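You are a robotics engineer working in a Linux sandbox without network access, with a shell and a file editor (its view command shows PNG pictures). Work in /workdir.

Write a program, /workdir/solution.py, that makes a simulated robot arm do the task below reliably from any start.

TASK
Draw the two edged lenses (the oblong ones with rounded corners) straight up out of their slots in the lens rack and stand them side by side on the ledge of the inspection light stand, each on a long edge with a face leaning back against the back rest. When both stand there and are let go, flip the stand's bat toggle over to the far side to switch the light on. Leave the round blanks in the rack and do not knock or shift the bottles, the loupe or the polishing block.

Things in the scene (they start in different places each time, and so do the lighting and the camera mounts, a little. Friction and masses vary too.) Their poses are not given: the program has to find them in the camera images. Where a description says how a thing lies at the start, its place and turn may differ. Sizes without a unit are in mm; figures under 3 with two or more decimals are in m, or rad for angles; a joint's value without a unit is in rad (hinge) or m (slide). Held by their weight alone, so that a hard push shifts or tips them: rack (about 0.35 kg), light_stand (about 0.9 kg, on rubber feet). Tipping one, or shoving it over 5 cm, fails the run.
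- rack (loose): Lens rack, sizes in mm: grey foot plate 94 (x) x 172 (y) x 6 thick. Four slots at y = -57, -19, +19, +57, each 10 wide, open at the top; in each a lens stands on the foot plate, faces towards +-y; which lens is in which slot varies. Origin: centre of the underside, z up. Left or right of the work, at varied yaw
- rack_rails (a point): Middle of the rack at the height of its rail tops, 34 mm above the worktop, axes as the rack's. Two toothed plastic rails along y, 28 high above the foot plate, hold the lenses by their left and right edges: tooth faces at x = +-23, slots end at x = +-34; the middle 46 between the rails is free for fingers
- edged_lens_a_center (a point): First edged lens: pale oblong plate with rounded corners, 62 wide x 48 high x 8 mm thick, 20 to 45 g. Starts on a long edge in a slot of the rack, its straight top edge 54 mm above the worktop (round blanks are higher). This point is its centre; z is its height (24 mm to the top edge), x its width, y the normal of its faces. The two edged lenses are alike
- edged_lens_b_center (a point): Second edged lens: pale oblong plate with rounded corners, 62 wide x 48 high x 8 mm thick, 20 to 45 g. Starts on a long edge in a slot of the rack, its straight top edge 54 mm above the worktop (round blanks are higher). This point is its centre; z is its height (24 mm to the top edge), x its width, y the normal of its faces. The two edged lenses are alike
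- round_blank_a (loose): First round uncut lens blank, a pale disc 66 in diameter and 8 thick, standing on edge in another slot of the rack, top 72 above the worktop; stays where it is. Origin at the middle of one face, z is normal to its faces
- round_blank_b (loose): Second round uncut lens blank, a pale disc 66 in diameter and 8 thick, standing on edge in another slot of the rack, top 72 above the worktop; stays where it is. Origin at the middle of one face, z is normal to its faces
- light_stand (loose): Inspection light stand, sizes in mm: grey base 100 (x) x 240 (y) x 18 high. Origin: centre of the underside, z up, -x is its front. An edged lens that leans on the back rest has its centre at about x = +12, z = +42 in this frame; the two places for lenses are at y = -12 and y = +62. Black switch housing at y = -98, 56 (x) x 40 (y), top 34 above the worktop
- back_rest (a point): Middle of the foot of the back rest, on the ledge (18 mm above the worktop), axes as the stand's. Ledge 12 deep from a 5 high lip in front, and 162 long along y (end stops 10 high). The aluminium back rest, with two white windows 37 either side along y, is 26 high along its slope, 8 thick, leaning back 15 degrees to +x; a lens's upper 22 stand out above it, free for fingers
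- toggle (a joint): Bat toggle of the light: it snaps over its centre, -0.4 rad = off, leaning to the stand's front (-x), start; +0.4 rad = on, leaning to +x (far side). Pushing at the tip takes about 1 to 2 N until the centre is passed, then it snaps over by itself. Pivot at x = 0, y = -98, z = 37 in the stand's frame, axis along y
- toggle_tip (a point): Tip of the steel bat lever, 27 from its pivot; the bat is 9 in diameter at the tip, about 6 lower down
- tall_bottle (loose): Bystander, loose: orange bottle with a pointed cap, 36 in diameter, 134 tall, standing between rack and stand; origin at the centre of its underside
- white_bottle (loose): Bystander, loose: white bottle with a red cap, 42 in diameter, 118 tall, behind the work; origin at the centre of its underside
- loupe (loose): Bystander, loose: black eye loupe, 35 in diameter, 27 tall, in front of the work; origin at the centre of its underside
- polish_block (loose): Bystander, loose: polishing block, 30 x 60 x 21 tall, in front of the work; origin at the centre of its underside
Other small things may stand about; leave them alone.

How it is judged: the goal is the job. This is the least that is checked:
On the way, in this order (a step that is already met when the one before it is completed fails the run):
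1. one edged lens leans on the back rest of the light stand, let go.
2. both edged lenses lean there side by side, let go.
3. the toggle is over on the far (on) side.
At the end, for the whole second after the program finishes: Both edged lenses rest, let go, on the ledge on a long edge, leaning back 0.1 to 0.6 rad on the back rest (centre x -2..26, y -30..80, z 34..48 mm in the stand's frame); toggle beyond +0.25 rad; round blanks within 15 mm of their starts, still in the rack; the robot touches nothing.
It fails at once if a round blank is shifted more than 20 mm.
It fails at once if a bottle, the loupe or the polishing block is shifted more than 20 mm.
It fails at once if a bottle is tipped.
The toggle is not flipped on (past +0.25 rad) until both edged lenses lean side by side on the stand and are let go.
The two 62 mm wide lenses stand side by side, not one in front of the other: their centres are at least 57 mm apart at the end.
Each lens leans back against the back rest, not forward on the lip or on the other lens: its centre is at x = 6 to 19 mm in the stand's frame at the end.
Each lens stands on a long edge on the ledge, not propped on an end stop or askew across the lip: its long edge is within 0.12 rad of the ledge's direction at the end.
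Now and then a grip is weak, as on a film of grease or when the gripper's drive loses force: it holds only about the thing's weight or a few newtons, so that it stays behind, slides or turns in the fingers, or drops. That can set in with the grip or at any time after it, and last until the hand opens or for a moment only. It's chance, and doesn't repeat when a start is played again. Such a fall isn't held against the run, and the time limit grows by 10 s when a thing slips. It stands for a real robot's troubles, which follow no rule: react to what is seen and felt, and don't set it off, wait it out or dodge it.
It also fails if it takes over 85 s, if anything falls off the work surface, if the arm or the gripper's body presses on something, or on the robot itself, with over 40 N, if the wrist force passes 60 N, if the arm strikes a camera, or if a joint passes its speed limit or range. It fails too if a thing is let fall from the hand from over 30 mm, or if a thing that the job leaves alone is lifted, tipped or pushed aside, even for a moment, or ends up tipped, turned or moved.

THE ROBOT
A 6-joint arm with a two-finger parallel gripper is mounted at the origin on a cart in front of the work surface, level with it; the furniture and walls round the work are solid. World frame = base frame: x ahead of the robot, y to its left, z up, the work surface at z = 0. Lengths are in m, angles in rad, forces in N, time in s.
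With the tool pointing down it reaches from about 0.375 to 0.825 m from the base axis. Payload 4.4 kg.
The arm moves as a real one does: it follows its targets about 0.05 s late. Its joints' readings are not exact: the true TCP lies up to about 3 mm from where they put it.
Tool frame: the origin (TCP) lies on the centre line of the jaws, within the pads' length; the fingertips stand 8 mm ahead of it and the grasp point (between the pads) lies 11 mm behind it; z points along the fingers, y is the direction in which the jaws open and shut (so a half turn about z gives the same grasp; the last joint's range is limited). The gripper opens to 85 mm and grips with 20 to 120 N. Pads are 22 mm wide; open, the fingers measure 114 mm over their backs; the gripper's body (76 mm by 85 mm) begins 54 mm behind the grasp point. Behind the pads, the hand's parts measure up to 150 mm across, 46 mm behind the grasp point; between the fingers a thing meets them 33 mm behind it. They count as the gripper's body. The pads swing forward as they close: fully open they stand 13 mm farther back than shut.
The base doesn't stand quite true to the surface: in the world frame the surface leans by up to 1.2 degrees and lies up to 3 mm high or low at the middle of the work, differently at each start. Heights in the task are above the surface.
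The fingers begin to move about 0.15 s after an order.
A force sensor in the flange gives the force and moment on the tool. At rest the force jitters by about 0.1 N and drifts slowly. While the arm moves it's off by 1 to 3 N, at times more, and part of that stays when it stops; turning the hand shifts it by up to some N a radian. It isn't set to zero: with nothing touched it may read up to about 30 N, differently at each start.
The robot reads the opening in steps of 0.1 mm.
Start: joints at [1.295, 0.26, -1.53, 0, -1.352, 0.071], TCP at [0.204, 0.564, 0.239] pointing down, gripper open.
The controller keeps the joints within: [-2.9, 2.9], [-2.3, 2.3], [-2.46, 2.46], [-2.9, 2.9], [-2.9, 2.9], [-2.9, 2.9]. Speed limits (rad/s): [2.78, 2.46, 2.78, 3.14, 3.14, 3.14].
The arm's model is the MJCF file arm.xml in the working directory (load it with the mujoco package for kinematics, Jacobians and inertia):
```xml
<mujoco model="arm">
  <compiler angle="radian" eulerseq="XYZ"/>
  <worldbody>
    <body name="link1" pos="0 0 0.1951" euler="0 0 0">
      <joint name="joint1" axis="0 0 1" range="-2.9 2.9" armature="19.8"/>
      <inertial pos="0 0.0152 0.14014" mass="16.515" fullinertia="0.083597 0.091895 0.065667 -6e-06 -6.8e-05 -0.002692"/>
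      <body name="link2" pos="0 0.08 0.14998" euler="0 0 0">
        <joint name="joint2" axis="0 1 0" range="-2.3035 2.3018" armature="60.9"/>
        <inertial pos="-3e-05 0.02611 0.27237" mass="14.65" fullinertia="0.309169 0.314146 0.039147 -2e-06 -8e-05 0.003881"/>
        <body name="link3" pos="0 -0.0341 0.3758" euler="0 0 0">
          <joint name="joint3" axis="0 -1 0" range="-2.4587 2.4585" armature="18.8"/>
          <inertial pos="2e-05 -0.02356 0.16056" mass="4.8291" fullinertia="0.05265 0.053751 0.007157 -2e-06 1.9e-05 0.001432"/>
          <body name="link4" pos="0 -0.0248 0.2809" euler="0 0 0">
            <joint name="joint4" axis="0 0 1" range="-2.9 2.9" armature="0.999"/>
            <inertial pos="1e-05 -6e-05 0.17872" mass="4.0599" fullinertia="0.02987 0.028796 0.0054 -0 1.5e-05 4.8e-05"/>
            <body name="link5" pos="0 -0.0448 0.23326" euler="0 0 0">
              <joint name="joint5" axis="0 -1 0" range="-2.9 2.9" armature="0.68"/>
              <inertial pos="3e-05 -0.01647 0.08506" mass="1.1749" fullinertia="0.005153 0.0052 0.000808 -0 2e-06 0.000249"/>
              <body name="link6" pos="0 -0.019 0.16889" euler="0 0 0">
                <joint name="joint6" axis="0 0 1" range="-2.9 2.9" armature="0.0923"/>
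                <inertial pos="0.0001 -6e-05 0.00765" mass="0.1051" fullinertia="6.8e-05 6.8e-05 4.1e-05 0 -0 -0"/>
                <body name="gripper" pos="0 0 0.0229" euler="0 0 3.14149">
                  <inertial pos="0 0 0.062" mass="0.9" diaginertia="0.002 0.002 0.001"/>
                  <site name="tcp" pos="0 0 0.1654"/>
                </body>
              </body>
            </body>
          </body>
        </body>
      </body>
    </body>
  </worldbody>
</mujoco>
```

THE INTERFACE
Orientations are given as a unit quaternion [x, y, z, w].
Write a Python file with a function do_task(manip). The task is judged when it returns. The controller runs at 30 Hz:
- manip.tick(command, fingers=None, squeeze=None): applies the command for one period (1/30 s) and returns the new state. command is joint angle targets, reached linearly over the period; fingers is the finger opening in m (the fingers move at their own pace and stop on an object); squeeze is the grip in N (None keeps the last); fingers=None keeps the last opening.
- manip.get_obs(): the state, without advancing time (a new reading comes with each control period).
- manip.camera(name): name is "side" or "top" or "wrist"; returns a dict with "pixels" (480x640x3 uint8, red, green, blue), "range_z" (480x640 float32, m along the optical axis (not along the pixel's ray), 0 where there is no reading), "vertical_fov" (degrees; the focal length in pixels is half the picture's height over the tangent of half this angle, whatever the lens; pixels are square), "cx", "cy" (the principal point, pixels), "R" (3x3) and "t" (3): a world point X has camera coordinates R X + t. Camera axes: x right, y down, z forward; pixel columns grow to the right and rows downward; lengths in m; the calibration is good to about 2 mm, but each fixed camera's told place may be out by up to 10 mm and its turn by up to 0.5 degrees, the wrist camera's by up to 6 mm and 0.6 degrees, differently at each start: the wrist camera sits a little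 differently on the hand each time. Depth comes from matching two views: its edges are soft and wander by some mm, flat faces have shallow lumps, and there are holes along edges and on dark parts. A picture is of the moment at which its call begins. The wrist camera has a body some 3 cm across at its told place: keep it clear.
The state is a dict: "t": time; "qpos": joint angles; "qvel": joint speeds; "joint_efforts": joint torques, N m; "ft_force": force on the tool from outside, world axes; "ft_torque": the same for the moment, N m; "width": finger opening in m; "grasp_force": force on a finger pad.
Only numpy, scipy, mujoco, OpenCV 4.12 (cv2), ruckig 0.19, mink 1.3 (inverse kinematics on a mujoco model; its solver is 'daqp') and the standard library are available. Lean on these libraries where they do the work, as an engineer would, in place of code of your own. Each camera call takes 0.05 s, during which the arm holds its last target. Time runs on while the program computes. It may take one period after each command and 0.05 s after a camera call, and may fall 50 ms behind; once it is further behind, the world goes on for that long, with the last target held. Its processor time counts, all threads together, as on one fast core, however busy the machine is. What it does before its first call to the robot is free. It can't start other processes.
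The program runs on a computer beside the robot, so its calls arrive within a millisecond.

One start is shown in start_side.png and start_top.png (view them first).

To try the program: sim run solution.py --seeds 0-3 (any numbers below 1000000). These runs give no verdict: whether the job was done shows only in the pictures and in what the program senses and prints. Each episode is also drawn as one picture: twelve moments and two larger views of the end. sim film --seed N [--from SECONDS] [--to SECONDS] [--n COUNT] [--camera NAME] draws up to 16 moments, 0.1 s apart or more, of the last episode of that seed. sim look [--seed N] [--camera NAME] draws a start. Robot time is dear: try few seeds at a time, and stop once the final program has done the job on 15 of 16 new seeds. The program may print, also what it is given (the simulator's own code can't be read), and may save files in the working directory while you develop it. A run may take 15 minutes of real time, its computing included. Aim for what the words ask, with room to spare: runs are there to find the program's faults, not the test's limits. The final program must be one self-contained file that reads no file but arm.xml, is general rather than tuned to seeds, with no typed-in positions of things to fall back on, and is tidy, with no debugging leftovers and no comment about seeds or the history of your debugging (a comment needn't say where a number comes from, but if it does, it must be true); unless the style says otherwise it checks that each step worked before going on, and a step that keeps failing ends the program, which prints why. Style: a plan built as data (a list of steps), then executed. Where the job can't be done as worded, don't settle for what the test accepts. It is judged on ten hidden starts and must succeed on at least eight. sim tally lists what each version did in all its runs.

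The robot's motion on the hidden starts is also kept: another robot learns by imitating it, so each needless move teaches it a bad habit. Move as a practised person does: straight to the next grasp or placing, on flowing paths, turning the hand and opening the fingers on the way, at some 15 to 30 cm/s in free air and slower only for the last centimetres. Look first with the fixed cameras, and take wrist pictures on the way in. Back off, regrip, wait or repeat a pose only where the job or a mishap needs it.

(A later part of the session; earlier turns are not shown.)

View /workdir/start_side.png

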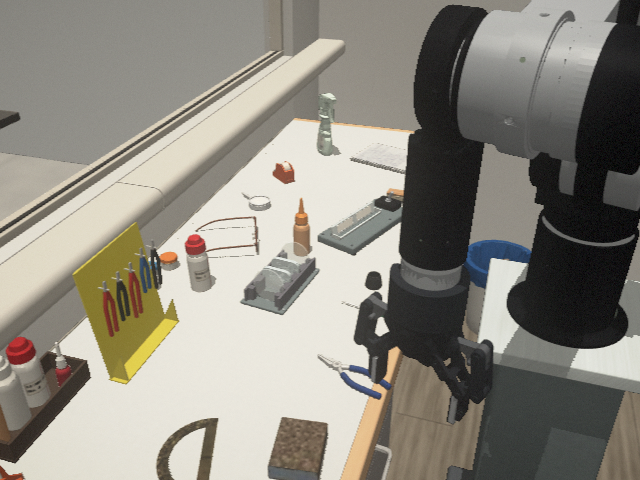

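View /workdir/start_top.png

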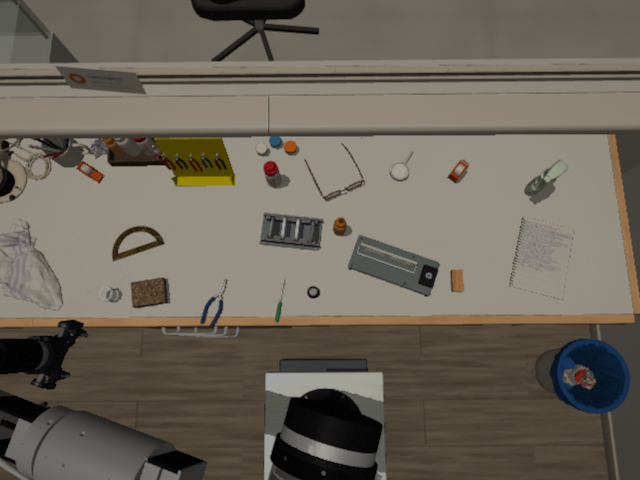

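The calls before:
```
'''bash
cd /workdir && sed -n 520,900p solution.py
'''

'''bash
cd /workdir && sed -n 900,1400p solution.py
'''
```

```text
        return np.r_[distance(into(change(values), local)) / scale, 0.1 * values]

    values = np.zeros(len(free))
    for scale in scales:
        values = least_squares(errors, values, args=(scale,), loss="cauchy",
                               max_nfev=8, xtol=1e-2, ftol=1e-3, x_scale=5.0).x
    return pose @ change(values)


View = namedtuple("View", "picture camera hand bench points")


class WristCamera:
    """Wrist pictures, corrected for how the camera really sits on the hand.

    The error of the mount (a shift and a small turn, in the tool frame) and the bench's
    slope are estimated together by linear least squares, from the finger pads and from
    the bench top seen with the hand turned different ways.
    """

    def __init__(self, picture, hand, width, bench):
        self.mount = inv(hand) @ camera_pose(picture)
        self.bench = bench
        spread = np.r_[[4 * MM] * 3, [0.005] * 5]
        self.rows = list(np.diag(1 / spread))
        self.values = list(np.r_[np.zeros(6), bench[:2, 2]] / spread)
        self.see_pads(picture, width)

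    def correction(self):
        """The mount's error as a transform of tool coordinates, turning about the camera."""
        solution = np.linalg.lstsq(np.array(self.rows), np.array(self.values), rcond=None)[0]
        pose = np.eye(4)
        pose[:3, :3] = Rotation.from_rotvec(solution[3:6]).as_matrix()
        pose[:3, 3] = solution[:3] + self.mount[:3, 3] - pose[:3, :3] @ self.mount[:3, 3]
        return pose

    def note_plane(self, seen, normal, true_point, spread):
        """A point that was seen at `seen` truly lies on the plane through `true_point`."""
        self.rows.append(np.r_[normal, np.cross(seen - self.mount[:3, 3], normal), 0, 0] / spread)
        self.values.append(np.dot(normal, np.subtract(true_point, seen)) / spread)

    def see_pads(self, picture, width):
        """Use the inner face, the side and the tip of both pads of the open hand."""
        points = out_of(self.mount, camera_points(picture, 1))
        tip = fingertip_reach(width)
        points = points[(np.abs(points[:, 2] - tip + 19 * MM) < 11 * MM) & (np.abs(points[:, 0]) < 20 * MM)]
        for side in (-1, 1):
            pad = points[np.abs(side * points[:, 1] - width / 2) < 14 * MM]
            if len(pad) < 300:
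                raise StepFailed("the wrist camera does not show the finger pads")
            inner = np.percentile(side * pad[:, 1], 5)
            flank = pad[np.abs(side * pad[:, 1] - inner - PAD_THICKNESS / 2) < 1.2 * MM]
            flank = np.median(flank[flank[:, 0] > np.percentile(flank[:, 0], 90) - 3 * MM], axis=0)
            face = np.median(pad[(np.abs(pad[:, 0] - flank[0] + 9 * MM) < 6 * MM) & (side * pad[:, 1] < inner + 2 * MM)], axis=0)
            self.note_plane(face, [0, 1, 0], [0, side * width / 2, 0], 0.3 * MM)
            self.note_plane(flank, [1, 0, 0], [PAD_HALF_WIDTH, 0, 0], 0.4 * MM)
            self.see_tip(picture, flank, [PAD_HALF_WIDTH, flank[1], tip - PAD_TIP_ROUNDING])

    def see_tip(self, picture, flank, true_tip):
        """Follow a pad's side forward in the picture to where it ends."""
        ahead = np.arange(0, 35, 0.25) * MM
        line = flank + np.c_[0 * ahead, 0 * ahead, ahead]
        track = into(self.mount, line[:, None] + np.array([[0, y * MM, 0] for y in np.arange(-1.5, 1.6, 0.5)]))
        depth = depth_towards(picture, track)
        beyond = (depth > track[..., 2] + 0.06).mean(axis=1)
        on_pad = ((depth > 0) & (depth < track[..., 2] + 0.06)).mean(axis=1)
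        seen = line[np.argmax(np.cumsum(on_pad - beyond))]
        normal = np.cross([0, 1, 0], seen - self.mount[:3, 3])
        self.note_plane(seen, normal / np.linalg.norm(normal), true_tip, 0.4 * MM)

    def view(self, picture):
        """A picture's points in the world, with the camera's, the hand's and the bench's poses."""
        hand = camera_pose(picture) @ inv(self.mount)
        points = camera_points(picture, 3)
        sample = thinned(points, 8000)
        told = fit_bench(out_of(camera_pose(picture), sample), self.bench)[:3, 2]
        turning = hand[:3, :3] @ np.cross(np.eye(3), hand[:3, :3].T @ told).T
        for axis in (0, 1):
            self.rows.append(np.r_[0, 0, 0, -turning[axis], np.eye(2)[axis]] / 0.002)
            self.values.append(told[axis] / 0.002)
        camera = hand @ self.correction() @ self.mount
        self.bench = fit_bench(out_of(camera, sample), self.bench)
        return View(picture, camera, hand, self.bench, out_of(camera, points))


def survey(picture):
    """From the top camera: the bench, the stand and the rack roughly, and what else stands there."""
    points = out_of(camera_pose(picture), camera_points(picture, 1))
    points = points[((points[:, :2] > WORK_AREA[0]) & (points[:, :2] < WORK_AREA[1])).all(axis=1)]
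    bench = fit_bench(points, np.eye(4))
    points, poses = into(bench, points), []
    for name, shape in (("light stand", STAND), ("rack", RACK_FROM_AFAR)):
        mismatch, pose = HeightMap(points, *WORK_AREA).match(TEMPLATES[shape], 1.0)
        if mismatch > 0.4:
            raise StepFailed(f"the top camera does not show the {name}")
        points = points[~shape.covers(into(pose, points), 3 * CELL)]
        poses.append(bench @ pose)
    low = points[(points[:, 2] > 7 * MM) & (points[:, 2] < 0.15)]
    others = np.vstack([without_specks(one_per_cube(low, 5 * MM), 9 * MM), one_per_cube(points[points[:, 2] > 0.15], 15 * MM)])
    # Thin tips blur away at this range, so tall things are taken to be as tall as the tall bottle.
    tips = others[(others[:, 2] > 0.08) & (others[:, 2] < BOTTLE_TOP)] * [1, 1, 0] + [0, 0, BOTTLE_TOP]
    return bench, *poses, out_of(bench, np.vstack([others, tips]))


def seated(pose, bench):
    """The same place and yaw, standing on `bench`."""
    local = inv(bench) @ pose
    return bench @ frame(local[0, 3], local[1, 3], rz=heading(local))


def search_near(shape, view, guess):
    """A fixture's pose to a few mm, from a guess that may be some cm out."""
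    pose = seated(guess, view.bench)
    templates = {yaw: template for yaw, template in TEMPLATES[shape].items() if abs(yaw) < 0.2}
    reach = np.full(2, len(templates[0.0][0]) // 2 * CELL + 0.032)
    points = into(pose, view.points)
    return pose @ HeightMap(points[points[:, 2] < 0.08], -reach, reach).match(templates, 0.1)[1]


def fixture_points(shape, points, pose):
    local = into(pose, points)
    return thinned(points[shape.covers(local, 10 * MM) & (local[:, 2] > 3 * MM) & (local[:, 2] < 44 * MM)], 1500)


def fit_fixture(shape, points, pose):
    """Refine a fixture's place and yaw on the bench."""
    if len(points) > 300:
        points = thinned(points, 1500)
        pose = fit_pose(points, shape.distance, pose, ("x", "y", "rz"))
        if np.mean(np.abs(shape.distance(into(pose, points))) < 2 * MM) > 0.4:
            return pose
    raise StepFailed("the rack or the stand is not where it was expected")


def slot_tops(view, rack):
    """Height of what stands in the middle of each slot."""
    local = into(rack, view.points)
    local = local[(np.abs(local[:, 0]) < 15 * MM) & (local[:, 2] < BLANK_TOP + 5 * MM)]
    tops = [local[np.abs(local[:, 1] - y) < 12 * MM, 2] for y in SLOTS]
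    return np.array([np.percentile(top, 94) if len(top) > 20 else np.nan for top in tops])


def evidence(view, lens):
    """The shares of a lens's near side that the picture confirms and that it sees past."""
    pose = inv(view.camera) @ lens
    points = out_of(pose, LENS_POINTS)
    facing = -np.sum(LENS_NORMALS @ pose[:3, :3].T * points, axis=1) / np.linalg.norm(points, axis=1)
    points, facing = points[facing > 0.3], facing[facing > 0.3]
    errors = (depth_towards(view.picture, points) - points[:, 2]) * facing
    return np.average(np.abs(errors) < 2 * MM, weights=facing), np.average(errors > 2 * MM, weights=facing)


def agreement(view, lens):
    """How well a lens at this pose accounts for the picture, from 0 to 1; it may be partly hidden."""
    confirmed, refuted = evidence(view, lens)
    return confirmed / (max(confirmed, 0.4) + 2 * refuted)


def fit_lens(points, lens, reaches=(5 * MM, 3 * MM)):
    """Refine a lens's pose from the points within each of `reaches` of it in turn."""
    points = points[np.linalg.norm(points - lens[:3, 3], axis=1) < 0.055]
    for reach in reaches:
        close = points[lens_distance(into(lens, points)) < reach]
        if len(close) > 40:
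            lens = fit_pose(thinned(close, 600), lens_distance, lens, ("x", "y", "z", "rx", "ry", "rz"), (reach / 4,))
    return lens


def off_bench(view):
    return view.points[into(view.bench, view.points)[:, 2] > 3 * MM]


def lens_in_slot(view, rack, slot):
    """Pose of the edged lens in a slot, from its part above the rails; None if it is not there."""
    lens = rack @ in_slot(slot)
    top = view.points[(np.abs(into(lens, view.points) - [0, 0, 20 * MM]) < np.array([38, 9, 7]) * MM).all(axis=1)]
    if len(top) < 40:
        return None
    lens = fit_pose(thinned(top, 600), lens_distance, lens, ("x", "y"), (1.5 * MM, 0.7 * MM))
    return lens if agreement(view, lens) > 0.5 else None


def lens_in_hand(view, held, span):
    """Pose of the held lens in the tool frame, as it may have slid or turned; None if it is gone."""
    points = out_of(inv(view.hand) @ view.camera, camera_points(view.picture, 2, steepest=5.0))
    points = points[(np.abs(points[:, 1]) < span / 2 - 1.5 * MM) & (points[:, 2] > -35 * MM)
                    & (np.linalg.norm(points - held[:3, 3], axis=1) < 0.055)]
    points = thinned(points, 300)
    if len(points) < 15:
        return None

    def distance(moved):
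        return lens_distance(into(held, moved))

    def fits(move):
        return np.mean(np.abs(distance(into(move, points))) < 1.5 * MM)

    if fits(np.eye(4)) > 0.75:
        return held
    starts = [frame(x=x * MM, z=z * MM, ry=turn) for x in (-6, 0, 6) for z in range(-6, 16, 3)
              for turn in np.arange(-0.9, 0.91, 0.15)]
    start = min(starts, key=lambda move: np.minimum(np.abs(distance(into(move, points))), 4 * MM).sum())
    move = fit_pose(points, distance, start, ("x", "z", "ry"))
    return move @ held if fits(move) > fits(np.eye(4)) + 0.1 else held


def toggle_is_on(view, stand):
    points = into(stand, view.points) - [0, TOGGLE_Y, 58 * MM]
    tip = points[(np.abs(points) < np.array([22, 10, 7]) * MM).all(axis=1)]
    return len(tip) >= 5 and np.median(tip[:, 0]) > 2 * MM


def flat_patches(points):
    """Connected flat patches, largest first, as (frame with x along and z up, length, breadth)."""
    while len(points) > 60:
        seeds = thinned(points, 250)
        neighbours = points[cKDTree(points).query(seeds, 30)[1]]
        centres = neighbours.mean(axis=1, keepdims=True)
        normals = np.linalg.svd(neighbours - centres, full_matrices=False)[2][:, 2]
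        offsets = thinned(points, 3000) - centres
        level = np.abs(np.einsum("spi,si->sp", offsets, normals)) < 1.2 * MM
        best = (level & (np.linalg.norm(offsets, axis=2) < 0.035)).sum(axis=1).argmax()
        centre, normal = centres[best, 0], normals[best]
        for _ in range(2):
            index = np.flatnonzero(np.abs((points - centre) @ normal) < 1.3 * MM)
            tree = cKDTree(points[index])
            labels = connected_components(tree.sparse_distance_matrix(tree, 3.5 * MM), directed=False)[1]
            index = index[labels == labels[tree.query(seeds[best])[1]]]
            if len(index) < 40:
                break
            centre = points[index].mean(axis=0)
            axes = np.linalg.svd(points[index] - centre, full_matrices=False)[2]
            normal = axes[2] * np.sign(axes[2, 2])
        else:
            pose = frame(*centre)
            pose[:3, :3] = np.c_[axes[0], np.cross(normal, axes[0]), normal]
            middle, size, angle = cv2.minAreaRect((into(pose, points[index])[:, :2] / MM).astype(np.float32))
            along = np.radians(angle) + (size[0] < size[1]) * np.pi / 2
            yield pose @ frame(*np.array(middle) * MM, rz=along), max(size) * MM, min(size) * MM
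        points = points[cKDTree(np.vstack([points[index], neighbours[best]])).query(points)[0] > 2 * MM]


def can_rest_at(lens, bench, solids, before):
    """Whether a lens there is borne by the bench or a solid, and takes no other thing's room."""
    skin, core = out_of(lens, LENS_POINTS), out_of(lens, LENS_POINTS * [1, 0, 1])
    gaps = [into(bench, skin)[:, 2].min()] + [shape.distance(into(pose, skin)).min() for shape, pose in solids]
    clash = any(np.mean(shape.distance(into(pose, core)) < 0) > 0.03 for shape, pose in solids)
    was_there = np.sum(lens_distance(into(lens, before)) < 3 * MM) > 70
    return abs(min(gaps)) < 3 * MM and not clash and not was_there


def find_lens(view, points, solids, before):
    """Pose of a lens among `points`, which the known (shape, pose) `solids` do not explain.

    `before` holds the points of the other things that stood on the bench at the start.
    """
    best, best_score = None, 0.7
    for patch, length, breadth in islice(flat_patches(points), 10):
        if length > 0.075 or breadth > 0.06 or length < 0.02:
            continue
        if breadth > 0.016:  # a face, perhaps partly hidden
            guesses = [patch @ frame(z=-LENS_HALF[1], rx=np.pi / 2, ry=turn) for turn in (0, np.pi / 2)]
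        else:                # a long or a short edge
            patch = patch @ frame(rx=np.arctan2(-patch[2, 1], patch[2, 2]))
            guesses = [patch @ frame(rx=lean) @ frame(z=-depth, ry=turn) for lean in (0, -0.35, 0.35)
                       for depth, turn in ((LENS_HALF[2], 0), (LENS_HALF[0], np.pi / 2))]
        for guess in guesses:
            if into(view.bench, out_of(guess, LENS_POINTS))[:, 2].min() < -10 * MM:
                continue
            lens = fit_lens(off_bench(view), fit_lens(points, guess, (12 * MM, 6 * MM)), (3 * MM,))
            if not can_rest_at(lens, view.bench, solids, before):
                continue
            gaps = np.abs(lens_distance(into(lens, points)))
            explained = np.sum(gaps < 2 * MM) / max(np.sum(gaps < 7 * MM), 60)
            score = agreement(view, lens) * min(1.0, explained / 0.85)
            if score > best_score + 0.02:
                best, best_score = lens, score
        if best_score > 0.9:
            break
    return best


def laid_flat(lens, bench):
    """A lens that all but lies flat on the bench, put exactly so."""
    local = inv(bench) @ lens
    if abs(local[2, 1]) > 0.998 and abs(local[2, 3] - LENS_HALF[1]) < 1.5 * MM:
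        return bench @ frame(*local[:2, 3], LENS_HALF[1], rz=heading(local), rx=np.sign(local[2, 1]) * np.pi / 2)
    return lens


# ---------------------------------------------------------------- grasps

LOW_ROAD = 0.14    # TCP height at which a held lens clears the rack and the stand
HIGH_ROAD = 0.195  # and at which it clears the bottles too
TOGGLE_ROAD = 0.1   # at which the empty fingers clear the placed lenses
LOOKOUT, HOVER = 0.23, 50 * MM
MOST_TILT = 1.12
GRIP_DEPTH = 17 * MM  # leaves the fingertips above the back rest

Grasp = namedtuple("Grasp", "hand span opening squeeze")  # hand: its pose in the lens's frame


def face_grasp(turn):
    """Pinch the faces, coming in over the top edge or, turned, over a corner."""
    span = 2 * LENS_HALF[1]
    edge = (LENS_HALF[[0, 2]] - LENS_CORNER) @ np.abs([np.sin(turn), np.cos(turn)]) + LENS_CORNER
    return Grasp(frame(ry=turn) @ frame(z=edge - GRIP_DEPTH + fingertip_reach(span)) @ DOWNWARD, span, 18 * MM, 22.0)


def edge_grasp(slant, side, play, across_width=True, along=0.0):
    """Grip opposite edges, the hand at `slant` to the faces and the pads just short of the far face."""
    span = 2 * LENS_HALF[0 if across_width else 2]
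    corner = frame(0, 1.2 * MM - LENS_HALF[1], PAD_HALF_WIDTH * (1 - np.cos(slant)) ** 2 + along, rx=-slant)
    hand = corner @ frame(0, PAD_HALF_WIDTH, fingertip_reach(span), rz=side * np.pi / 2) @ DOWNWARD
    return Grasp(frame(ry=0 if across_width else np.pi / 2) @ hand, span, span + play, 30.0)


RACK_GRASP = face_grasp(0.0)
LEDGE_GRASPS = ([RACK_GRASP] + [face_grasp(turn) for turn in np.radians([20, -20, 45, -45])]
                + [edge_grasp(slant, side, play) for play in (12 * MM, 6 * MM) for side in (1, -1)
                   for slant in np.radians([42, 35, 50, 28])])
OTHER_GRASPS = ([face_grasp(turn) for turn in np.radians([90, 65, -65])]
                + [edge_grasp(slant, side, play, across, along)
                   for play, along in np.array([(12, 0), (6, 0), (6, 11), (6, -11)]) * MM
                   for slant, side in zip(np.radians([90, 78, 78, 65, 65, 50, 35]), (1, 1, -1, 1, -1, 1, 1))
                   for across in (True, False)])


def release_opening(grasp):
    return grasp.span + (14 if grasp.span < 0.02 else 6) * MM


@cache
def hand_skin(span, opening):
    """Points on the hand and on the fingers, each with the gap they must keep."""
    return (hand_shape(opening).surface(10 * MM), 3 * MM), (finger_shape(span, opening).surface(4 * MM), 0.4 * MM)


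def tilt_of(hand):
    return np.arccos(np.clip(-hand[2, 2], -1, 1))


def overhead(hand, height=HIGH_ROAD, tilt=0.3):
    """The pose at travelling height over `hand`, tilted no more than `tilt`."""
    state = Arm.state_of(hand)
    state[2] = height
    state[3:5] *= min(1.0, tilt / max(tilt_of(hand), 1e-6))
    return Arm.pose_of(state)


def drawn_back(hand, distance):
    """The hand moved as steeply upwards as it can go without moving along its jaws."""
    way = np.array([0, 0, 1]) - hand[2, 1] * hand[:3, 1]
    return frame(*way * distance / np.linalg.norm(way)) @ hand


def upright_pace(hand):
    return TILTING if tilt_of(hand) > 0.35 else RISE


def bow_past(start, end, tall, safe_height):
    """The least bow, sideways or upwards, that takes the low road past `tall` things; or None."""
    done = np.linspace(0, 1, 25)[:, None]
    straight = np.c_[start + done * (end - start), np.full(len(done), LOW_ROAD)]
    up = np.array([0, 0, 1.0])
    side = np.cross(up, straight[-1] - straight[0]) / np.linalg.norm(end - start)
    room = np.clip(tall.query([start, end])[0].min() - 5 * MM, 55 * MM, 65 * MM)
    bows = [size * 0.01 * side for size in range(-5, 6)] + [size * 0.01 * up for size in range(1, 9)]
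    for bow in sorted(bows, key=np.linalg.norm):
        path = straight + 4 * done * (1 - done) * bow
        if np.all((tall.query(path[:, :2])[0] > room) | (path[:, 2] > safe_height)):
            return bow
    return None


class Scene:
    """What the hand must keep clear of when it takes up a fallen lens and puts it down.

    The rack, the stand and what stands in them are known solids. The rest is a relief:
    the greatest height over each cell of the bench.
    """
```

```text
    """

    GRID = 2 * MM

    def __init__(self, view, solids, afar):
        self.bench, self.solids = view.bench, solids
        points = out_of(view.camera, camera_points(view.picture, 2, steepest=2.5))
        heights = into(view.bench, points)[:, 2]
        wanted = (into(view.hand, points)[:, 2] > 20 * MM) & (heights > -5 * MM) & (heights < 0.15)
        self.bare, self.loose = cKDTree(points[wanted & (heights < 3.5 * MM)]), points[wanted & (heights >= 3.5 * MM)]
        for shape, pose in solids:
            self.loose = self.loose[shape.distance(into(pose, self.loose)) > 3.5 * MM]
        # The top camera's rough points count only where the wrist camera knows no better.
        replaced = cKDTree(self.loose * [1, 1, 0.5]).query(afar * [1, 1, 0.5], distance_upper_bound=0.02)[0] < 0.02
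        self.afar = afar[~replaced & (self.bare.query(afar, distance_upper_bound=0.015)[0] > 0.015)]
        self.reliefs = None

    def cells(self, points):
        size = np.subtract(*WORK_AREA[::-1]) / self.GRID
        return tuple(np.clip((points[:, :2] - WORK_AREA[0]) / self.GRID, 0, size).astype(int).T)

    def relief(self, points, widening):
        points = into(self.bench, points)
        heights = np.zeros(np.ravel(self.cells(np.array([WORK_AREA[1]]))) + 2, np.float32)
        np.maximum.at(heights, self.cells(points), points[:, 2])
        width = 2 * round(widening / self.GRID) + 1
        return cv2.dilate(heights, cv2.getStructuringElement(cv2.MORPH_ELLIPSE, (width, width)))

    def leave_out(self, lens):
        """Make the reliefs that the hand and the fingers are tested on, without the lens itself."""
        near = without_specks(self.loose[lens_distance(into(lens, self.loose)) > 4 * MM], 4 * MM)
        self.reliefs = [np.maximum(self.relief(near, room), self.relief(self.afar, room + 8 * MM))
                        for room in (4 * MM, 2 * MM)]

    def clears(self, hand, grasp):
        if tilt_of(hand) > MOST_TILT:
            return False
        parts = [(out_of(hand, skin), gap) for skin, gap in hand_skin(grasp.span, grasp.opening)]
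        for (skin, gap), relief in zip(parts, self.reliefs):
            skin = into(self.bench, skin)
            if np.any(skin[:, 2] < relief[self.cells(skin)] + gap):
                return False
        for (skin, gap), (shape, pose) in product(parts, self.solids):
            skin = into(pose, skin[skin[:, 2] < 0.1])
            if np.any(shape.distance(skin[np.linalg.norm(skin - shape.centres[0], axis=1) < shape.radius]) < gap):
                return False
        return True

    def allows(self, arm, hand, grasp):
        """Whether the hand can come down to this pose from the high road."""
        if not self.clears(hand, grasp):
            return False
        hover, top = drawn_back(hand, HOVER), overhead(hand)
        between = np.linspace(Arm.state_of(hover), Arm.state_of(top), 5)
        poses = [drawn_back(hand, way * HOVER) for way in (0.25, 0.5, 0.75)] + [Arm.pose_of(s) for s in between]
        return all(self.clears(pose, grasp) for pose in poses) and arm.can_follow([top, hover, hand])

    def free_spots(self, near):
        """Frames on the bench with room round them: the nearest first, and unseen ones last."""
        spots = np.mgrid[0.42:0.65:0.03, -0.45:0.46:0.03, 0:1].reshape(3, -1).T
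        room = cv2.distanceTransform((self.reliefs[1] == 0).astype(np.uint8), cv2.DIST_L2, 5) * self.GRID
        spots = spots[room[self.cells(spots)] > 0.045]
        for shape, pose in self.solids:
            spots = spots[shape.distance(into(pose, out_of(self.bench, spots))) > 0.055]
        return sorted((self.bench @ frame(*spot) for spot in spots),
                      key=lambda spot: apart(spot, near) + 3 * min(self.bare.query(spot[:3, 3])[0], 0.04))


# ---------------------------------------------------------------- the job

CORNER_OVERLAP = 0.65  # s by which a level and an upright stroke overlap
LOOK_AHEAD = 0.34      # s before the end of an approach at which the picture is taken
FAR_PLACE, NEAR_PLACE, LEAST_SPACING = 62 * MM, -12 * MM, 68 * MM
LEDGE_GAP = 1.4 * MM   # between lens and back rest as the lens is set down
TOGGLE_OPENING = 28 * MM
CONTACT, COLLISION = 2.5, 8.0  # N


class Job:
    def __init__(self, manip):
        self.arm = Arm(manip)
        self.camera = self.scene = None
        self.rack = self.stand = None     # poses
        self.afar = self.tall = None      # the other things, as the top camera saw them
        self.stand_points = []
        self.edged, self.blanks = [], []  # slots
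        self.placed = []                  # lens poses in the stand's frame
        self.grasp = self.held = None     # held: the lens's pose in the tool frame
        self.lost_at = None               # a pose near a lens that has gone astray

    # ---- looking

    def view(self):
        return self.camera.view(self.arm.picture("wrist"))

    def see_rack(self, view):
        rack = seated(self.rack, view.bench)
        self.rack = fit_fixture(RACK, fixture_points(RACK, view.points, rack), rack)

    def see_stand(self, view):
        """Fit the stand to all views of it so far; a single one may show neither of its ends."""
        stand = seated(self.stand, view.bench) if self.stand_points else search_near(STAND, view, self.stand)
        points = fixture_points(STAND, view.points, stand)
        for lens in self.placed:
            points = points[lens_distance(into(stand @ lens, points)) > 8 * MM]
        self.stand = fit_fixture(STAND, np.vstack(self.stand_points + [points]), stand)
        self.stand_points.append(points)

    def see_placed(self, view):
        """Strike off a placed lens that the picture shows to be gone."""
        for index, lens in reversed(list(enumerate(self.placed))):
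            pose = seated(self.stand, view.bench) @ lens
            confirmed, refuted = evidence(view, pose)
            if refuted > max(0.3, confirmed):
                del self.placed[index]

    def leans_well(self, lens):
        """Whether a lens stands on the ledge as it should, with room for the other."""
        local = inv(self.stand) @ lens
        x, y, z = local[:3, 3] / MM
        lean = np.arctan2(local[0, 2] * np.sign(local[2, 2]), abs(local[2, 2]))
        spaced = abs(y - self.placed[0][1, 3] / MM) > 60 if self.placed else abs(y - 25) > 23
        square = abs(local[1, 0]) > np.cos(0.09)
        return spaced and square and 8 < x < 17 and -27 < y < 77 and 37 < z < 44.5 and 0.18 < lean < 0.53

    def scene_in(self, view):
        if not self.stand_points and np.sum(STAND.covers(into(self.stand, view.points), 0.0)) > 2000:
            with suppress(StepFailed):
                stand = search_near(STAND, view, self.stand)
                self.stand = fit_fixture(STAND, fixture_points(STAND, view.points, stand), stand)
        self.see_placed(view)
        rack, stand = seated(self.rack, view.bench), seated(self.stand, view.bench)
        solids = ([(RACK, rack), (STAND, stand), (TOGGLE, stand)]
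                  + [(BLANK, rack @ in_slot(slot)) for slot in self.blanks]
                  + [(LENS_BOX, rack @ in_slot(slot)) for slot in self.edged]
                  + [(LENS_BOX, stand @ lens) for lens in self.placed])
        return Scene(view, solids, self.afar)

    # ---- moving, with or without a lens

    def lens_gone(self):
        return self.held is not None and self.arm.obs["width"] < self.grasp.span - 3 * MM

    def check_grip(self):
        if self.lens_gone():
            self.lost_at, self.held = self.arm.pose(), None
            self.arm.brake()
            raise StepFailed("the lens slipped out of the fingers")

    def travel(self, pose, pace, leave, bow=STRAIGHT):
        self.arm.head_for(pose, pace, bow)
        self.arm.run(leave, until=self.lens_gone)
        self.check_grip()

    def cross_to(self, hand):
        """Go to above a pose on an arc past the bottles, or on the high road if none will do."""
        here = self.arm.goal_pose()
        height = HIGH_ROAD if self.held is not None else HIGH_ROAD - 0.03
        if here[2, 3] < height - MM:
            if apart(here, hand) < 0.1:
                return
            bow = bow_past(here[:2, 3], hand[:2, 3], self.tall, height - 3 * MM)
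            if bow is not None:
                self.travel(overhead(hand, LOW_ROAD), FREE, CORNER_OVERLAP, bow)
                return
            self.travel(at_height(here, height), RISE, leave=0.45)
        self.travel(overhead(hand, height), FREE, CORNER_OVERLAP if tilt_of(hand) < 0.35 else 0.4)

    def lower(self, pose, pace, force, leave=0.0, pause=lambda: False):
        """Come down until the upward push has grown by `force`; True if it did."""
        arm, zero = self.arm, self.arm.force()

        def met():
            return arm.obs["ft_force"][2] - zero[2] > force

        arm.head_for(pose, pace)
        arm.run(leave, until=lambda: self.lens_gone() or met() or pause())
        self.check_grip()
        if met():
            arm.stop_here()
        return met()

    def reach_down(self, hand):
        """Bring the open fingers down beside a lens."""
        if self.lower(hand, NEAR, COLLISION, leave=0.12):
            self.travel(drawn_back(hand, HOVER), TILTING, leave=0.3)
            raise StepFailed("the fingers met something on the way to the lens")

    def set_down(self, hand):
        """Lower the held lens until it touches, which is due at this pose, and let it go."""
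        arm, grips = self.arm, []
        doubt = 1.5 * MM if self.grasp is RACK_GRASP else 4 * MM

        def may_touch_early():
            """After a weak moment of the grip the lens may hang lower than it was seen."""
            grips.append(arm.obs["grasp_force"])
            return min(grips) < 0.6 * self.grasp.squeeze and arm.state()[2] - hand[2, 3] < 2 * GRIP_DEPTH

        if not self.lower(raised(hand, doubt), NEAR, COLLISION, leave=0.12, pause=may_touch_early):
            pace = TOUCH
            if may_touch_early():
                arm.brake()
                pace = WARY
            self.lower(raised(hand, -doubt - 2 * MM), pace, CONTACT)
        self.let_go()

    def let_go(self):
        """Open, and start to draw the fingers off along their length."""
        arm = self.arm
        arm.fingers, self.held, self.lost_at = release_opening(self.grasp), None, arm.goal_pose()
        arm.wait(0.8, until=lambda: arm.obs["width"] > self.grasp.span + 4 * MM)
        self.travel(arm.goal_pose() @ frame(z=-28 * MM), RISE, leave=0.42)

    def grip_and_lift(self, grasp, height):
        arm, hand, widths = self.arm, self.arm.goal_pose(), [np.inf]

        def closed():
            widths.append(arm.obs["width"])
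            return widths[-1] < grasp.span + 1.5 * MM and widths[-2] - widths[-1] < 1.5 * MM

        arm.fingers, arm.squeeze, self.grasp = 0.0, grasp.squeeze, grasp
        arm.wait(1.0, until=closed)
        if abs(widths[-1] - grasp.span) > 4 * MM:
            self.let_go()
            raise StepFailed("the fingers did not close on the lens")
        self.held, self.lost_at = inv(grasp.hand), None
        if tilt_of(hand) > 0.05:
            self.travel(drawn_back(hand, HOVER), TILTING, leave=0.3)
        self.travel(overhead(hand, height), upright_pace(hand), leave=0.5)

    def facing_rack(self, hand):
        """Of the two equal ways to hold the hand at the rack, the one nearer to that at the stand."""
        def effort(pose):
            turn = Arm.state_of(pose)[5]
            strained = abs(turn - np.arctan2(self.rack[1, 3], self.rack[0, 3])) > 2.45
            return strained, abs(turn - heading(self.stand) - np.pi / 2)

        return min((hand, hand @ HALF_TURN), key=effort)

    def draw_from_rack(self):
        slot = self.edged.pop(0)
        rough = self.lost_at = self.facing_rack(self.rack @ in_slot(slot) @ RACK_GRASP.hand)
        if apart(rough, self.arm.goal_pose()) > 0.1:
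            self.cross_to(rough)
        self.arm.fingers = RACK_GRASP.opening
        self.travel(raised(rough, HOVER), RISE, LOOK_AHEAD)
        view = self.view()
        self.see_rack(view)
        lens = lens_in_slot(view, self.rack, slot)
        if lens is None:
            raise StepFailed("the lens does not stand in its slot")
        hand = lens @ RACK_GRASP.hand
        hand = min((hand, hand @ HALF_TURN), key=lambda pose: turn_between(pose, rough))
        self.travel(raised(hand, HOVER), RISE, LOOK_AHEAD)
        self.reach_down(hand)
        try:
            self.grip_and_lift(RACK_GRASP, LOW_ROAD)
        except StepFailed:
            if (self.lost_at - hand)[2, 3] < 45 * MM:  # too low for the lens to have left its slot
                self.edged.insert(0, slot)
                self.lost_at = None
            raise

    def free_places(self):
        """The usual free place along the ledge, then one farther from its neighbour."""
        taken = self.placed[0][1, 3] if self.placed else -np.inf
        if taken < (FAR_PLACE + NEAR_PLACE) / 2:
            return max(FAR_PLACE, taken + LEAST_SPACING), FAR_PLACE + 10 * MM
        return min(NEAR_PLACE, taken - LEAST_SPACING), NEAR_PLACE - 10 * MM

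    def ledge_place(self, grasp):
        """A place along the ledge at which a lens held with `grasp` can be set down, or None."""
        released = grasp._replace(opening=release_opening(grasp))
        for y in self.free_places():
            hand = self.stand @ on_ledge(y, LEDGE_GAP) @ grasp.hand
            if grasp is RACK_GRASP or self.scene.allows(self.arm, hand, released):
                return y
        return None

    # ---- taking up a lens that has gone astray

    def look_for_lens(self):
        """Look round the place where the lens was lost, ending above it.

        Returns its pose, or None if it has fallen back into a slot.
        """
        arm = self.arm
        arm.fingers = RACK_GRASP.opening
        facing = frame(rz=np.clip(arm.goal[5], -1.8, 1.8)) @ DOWNWARD

        def lookout(place):
            return frame(np.clip(place[0], 0.4, 0.64), np.clip(place[1], -0.48, 0.48), LOOKOUT) @ facing

        if arm.goal[2] < HIGH_ROAD - MM:
            self.travel(overhead(arm.goal_pose(), LOOKOUT), upright_pace(arm.goal_pose()), leave=0.5)
        offsets = (0, 0), (-0.17, 0), (0.17, 0), (-0.06, 0.25), (-0.06, -0.25)
        spots = [lookout(self.lost_at[:3, 3] + facing[:3, :2] @ offset) for offset in offsets]
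        spots += [lookout(place) for place in np.linspace(self.stand[:3, 3], self.rack[:3, 3], 4)]
        for _ in range(len(spots)):
            spot = spots.pop(0)
            self.travel(spot, FREE, leave=0.0)
            view = self.view()
            self.scene = self.scene_in(view)
            rack = seated(self.rack, view.bench)
            for slot in set(range(len(SLOTS))) - set(self.edged + self.blanks):
                if lens_in_slot(view, rack, slot) is not None:
                    self.edged.insert(0, slot)
                    return None
            lens = find_lens(view, self.scene.loose, self.scene.solids, self.afar)
            if lens is None:
                continue
            above = lookout(lens[:3, 3] - 0.02 * facing[:3, 0])
            if apart(above, spot) < 0.07:
                self.scene.leave_out(lens)
                self.lost_at = spot
                return laid_flat(lens, view.bench)
            spots.insert(0, above)
        raise StepFailed("the lens is nowhere to be seen")

    def useful_grasps(self):
        return [grasp for grasp in LEDGE_GRASPS if self.ledge_place(grasp) is not None]

    def ways_to_take(self, lens, grasps):
        """The (lens pose as gripped, grasp) pairs that are free, in the order of `grasps`."""
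        here, poses = self.arm.goal_pose(), [lens @ flip for flip in LENS_SYMMETRIES]
        for grasp in grasps:
            for pose in sorted(poses, key=lambda pose: turn_between(pose @ grasp.hand, here)):
                if self.scene.allows(self.arm, pose @ grasp.hand, grasp):
                    yield pose, grasp

    def resting_place(self, lens, grasp, useful):
        """Where on the bench to put a lens so that it can be taken again with a `useful` grasp."""
        stances = [frame(rz=yaw) @ stance @ flip
                   for stance, yaw, flip in product(LENS_STANCES, np.arange(8) * np.pi / 8, LENS_SYMMETRIES)]
        stances = sorted((stance for stance in stances if tilt_of(stance @ grasp.hand) < MOST_TILT),
                         key=lambda stance: turn_between(stance, lens))
        for spot, stance in product(self.scene.free_spots(lens)[:40], stances):
            pose = spot @ stance
            if any(self.ways_to_take(pose, useful)) and self.scene.allows(self.arm, pose @ grasp.hand, grasp):
                return pose
        return None

    def take(self, lens, grasp):
        self.arm.fingers = grasp.opening
        hand = lens @ grasp.hand
        self.travel(overhead(hand), FREE, leave=0.3)
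        self.travel(drawn_back(hand, HOVER), upright_pace(hand), leave=0.2)
        view = self.view()
        seen = laid_flat(fit_lens(off_bench(view), lens), view.bench)
        if agreement(view, seen) > 0.5 and turn_between(seen, lens) < 0.15:
            hand = seen @ grasp.hand
        self.travel(drawn_back(hand, HOVER), NEAR, leave=0.3)
        self.reach_down(drawn_back(hand, 3 * MM))
        self.lower(hand, TOUCH, CONTACT, leave=0.1)
        self.grip_and_lift(grasp, HIGH_ROAD)

    def put_on_bench(self, lens):
        hand = lens @ inv(self.held)
        self.travel(overhead(hand), FREE, leave=0.3)
        self.travel(raised(hand, HOVER), upright_pace(hand), leave=0.3)
        self.set_down(hand)

    def take_up_again(self):
        """Find the lens and take it; if no grasp that fits the ledge is free, move it first."""
        for _ in range(3):
            lens = self.look_for_lens()
            if lens is None:
                self.draw_from_rack()
                return
            if self.leans_well(lens):
                self.placed.append(inv(self.stand) @ lens)
                self.lost_at = None
                return
            useful = self.useful_grasps()
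            for pose, grasp in self.ways_to_take(lens, useful):
                self.take(pose, grasp)
                return
            for pose, grasp in islice(self.ways_to_take(lens, OTHER_GRASPS + LEDGE_GRASPS), 3):
                rest = self.resting_place(pose, grasp, useful)
                if rest is not None:
                    self.take(pose, grasp)
                    self.put_on_bench(rest)
                    break
            else:
                raise StepFailed("the lens lies where no grasp is free")
        raise StepFailed("the lens cannot be brought to a grasp that fits the ledge")

    def accept_turned_lens(self, view):
        """A lens has turned far in the fingers: go on if the hand can make up for it."""
        self.scene = self.scene_in(view)
        self.scene.leave_out(view.hand @ self.held)
        self.grasp = self.grasp._replace(hand=inv(self.held))
        if self.ledge_place(self.grasp) is None:
            rest = self.resting_place(view.hand @ self.held, self.grasp, self.useful_grasps())
            if rest is not None:
                self.travel(overhead(self.arm.goal_pose()), TILTING, leave=0.3)
                self.put_on_bench(rest)
                raise StepFailed("the lens turned too far in the fingers")

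    # ---- the steps

    def look_at_bench(self):
        wrist, top = self.arm.picture("wrist"), self.arm.picture("top")
        bench, self.stand, self.rack, self.afar = survey(top)
        self.camera = WristCamera(wrist, self.arm.pose(), self.arm.obs["width"], bench)

    def find_edged_lenses(self):
        rough = self.rack
        self.arm.fingers = RACK_GRASP.opening
        over = self.facing_rack(rough @ frame(z=BOTTLE_TOP + 0.045) @ DOWNWARD)
        self.travel(over, FREE, leave=0.55)
        self.travel(raised(over, -0.05), RISE, leave=0.55)
        view = self.view()
        rack = search_near(RACK, view, rough)
        rack = fit_fixture(RACK, fixture_points(RACK, view.points, rack), rack)
        tops = slot_tops(view, rack)
        self.edged = list(np.flatnonzero(np.abs(tops - EDGED_TOP) < 6 * MM))
        self.blanks = list(np.flatnonzero(tops > EDGED_TOP + 9 * MM))
        if len(self.edged) != 2 or len(self.blanks) != 2:
            raise StepFailed("the rack does not show two edged lenses and two blanks")
        # Most of the top camera's error is the same all over the bench.
        shift = frame(*(rack - rough)[:3, 3])
        self.rack, self.stand, self.afar = rack, seated(shift @ self.stand, view.bench), out_of(shift, self.afar)
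        self.tall = cKDTree(self.afar[self.afar[:, 2] > 55 * MM, :2])

    def fetch_lens(self):
        if self.lost_at is None and self.edged:
            self.draw_from_rack()
        else:
            self.lost_at = self.stand if self.lost_at is None else self.lost_at
            self.take_up_again()

    def stand_lens(self, exit_height):
        if self.held is None:  # it was found to have fallen into its place
            return

        def aim():
            y = self.ledge_place(self.grasp) or self.free_places()[0]
            return on_ledge(y, LEDGE_GAP)

        place = aim()
        hand = self.stand @ place @ inv(self.held)
        self.cross_to(hand)
        self.travel(raised(hand, HOVER), upright_pace(hand), LOOK_AHEAD)
        view = self.view()
        self.see_stand(view)
        self.held = lens_in_hand(view, self.held, self.grasp.span)
        if self.held is None:
            self.lost_at = view.hand
            self.arm.brake()
            raise StepFailed("the lens is no longer in the fingers")
        if turn_between(inv(self.held), self.grasp.hand) > 0.25:
            self.arm.run()
            self.accept_turned_lens(view)
            place = aim()
        hand = self.stand @ place @ inv(self.held)
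        self.travel(raised(hand, HOVER), upright_pace(hand), LOOK_AHEAD)
        self.set_down(hand)

        height = exit_height if self.grasp is RACK_GRASP else HIGH_ROAD
        self.arm.head_for(overhead(self.arm.goal_pose(), height, tilt=0.0), upright_pace(hand))
        self.arm.wait(0.25)
        view = self.view()
        self.see_placed(view)
        lens = fit_lens(view.points, seated(self.stand, view.bench) @ place)
        if agreement(view, lens) < 0.5 or not self.leans_well(lens):
            raise StepFailed("the lens does not lean on the back rest")
        self.placed.append(inv(self.stand) @ lens)
        self.lost_at = None
        self.arm.run(leave=CORNER_OVERLAP)

    def check_both_lenses(self):
        if len(self.placed) < 2:
            raise StepFailed("one of the lenses is no longer on the ledge")

    def flip_toggle(self):
        """Straddle the bat and push it with the flat of the near pad, rising as its tip does."""
        arm = self.arm

        def pad(x, z):
            """The hand with the tip of the near pad's face at x and z, in mm in the stand's frame."""
            place = x * MM + TOGGLE_OPENING / 2, TOGGLE_Y, z * MM + fingertip_reach(TOGGLE_OPENING)
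            return self.stand @ frame(*place, rz=np.pi / 2) @ DOWNWARD

        arm.fingers = TOGGLE_OPENING
        if arm.goal[2] > LOW_ROAD:
            self.travel(overhead(pad(-19, 47)), FREE, CORNER_OVERLAP)
        else:
            self.travel(pad(-19, 92), RISE, leave=0.5)
        self.travel(pad(-19, 47), RISE, leave=0.22)
        zero = arm.force()
        arm.head_for(pad(0, 54), PUSH)
        if arm.run(leave=0.2, until=lambda: np.linalg.norm(arm.obs["ft_force"] - zero) > COLLISION):
            arm.stop_here()
        self.travel(pad(0, 120), RISE, leave=0.0)
        view = self.view()
        if not toggle_is_on(view, seated(self.stand, view.bench)):
            raise StepFailed("the toggle is not over on the far side")


# `back` is how many steps to go back when a step fails with the hand empty.
```

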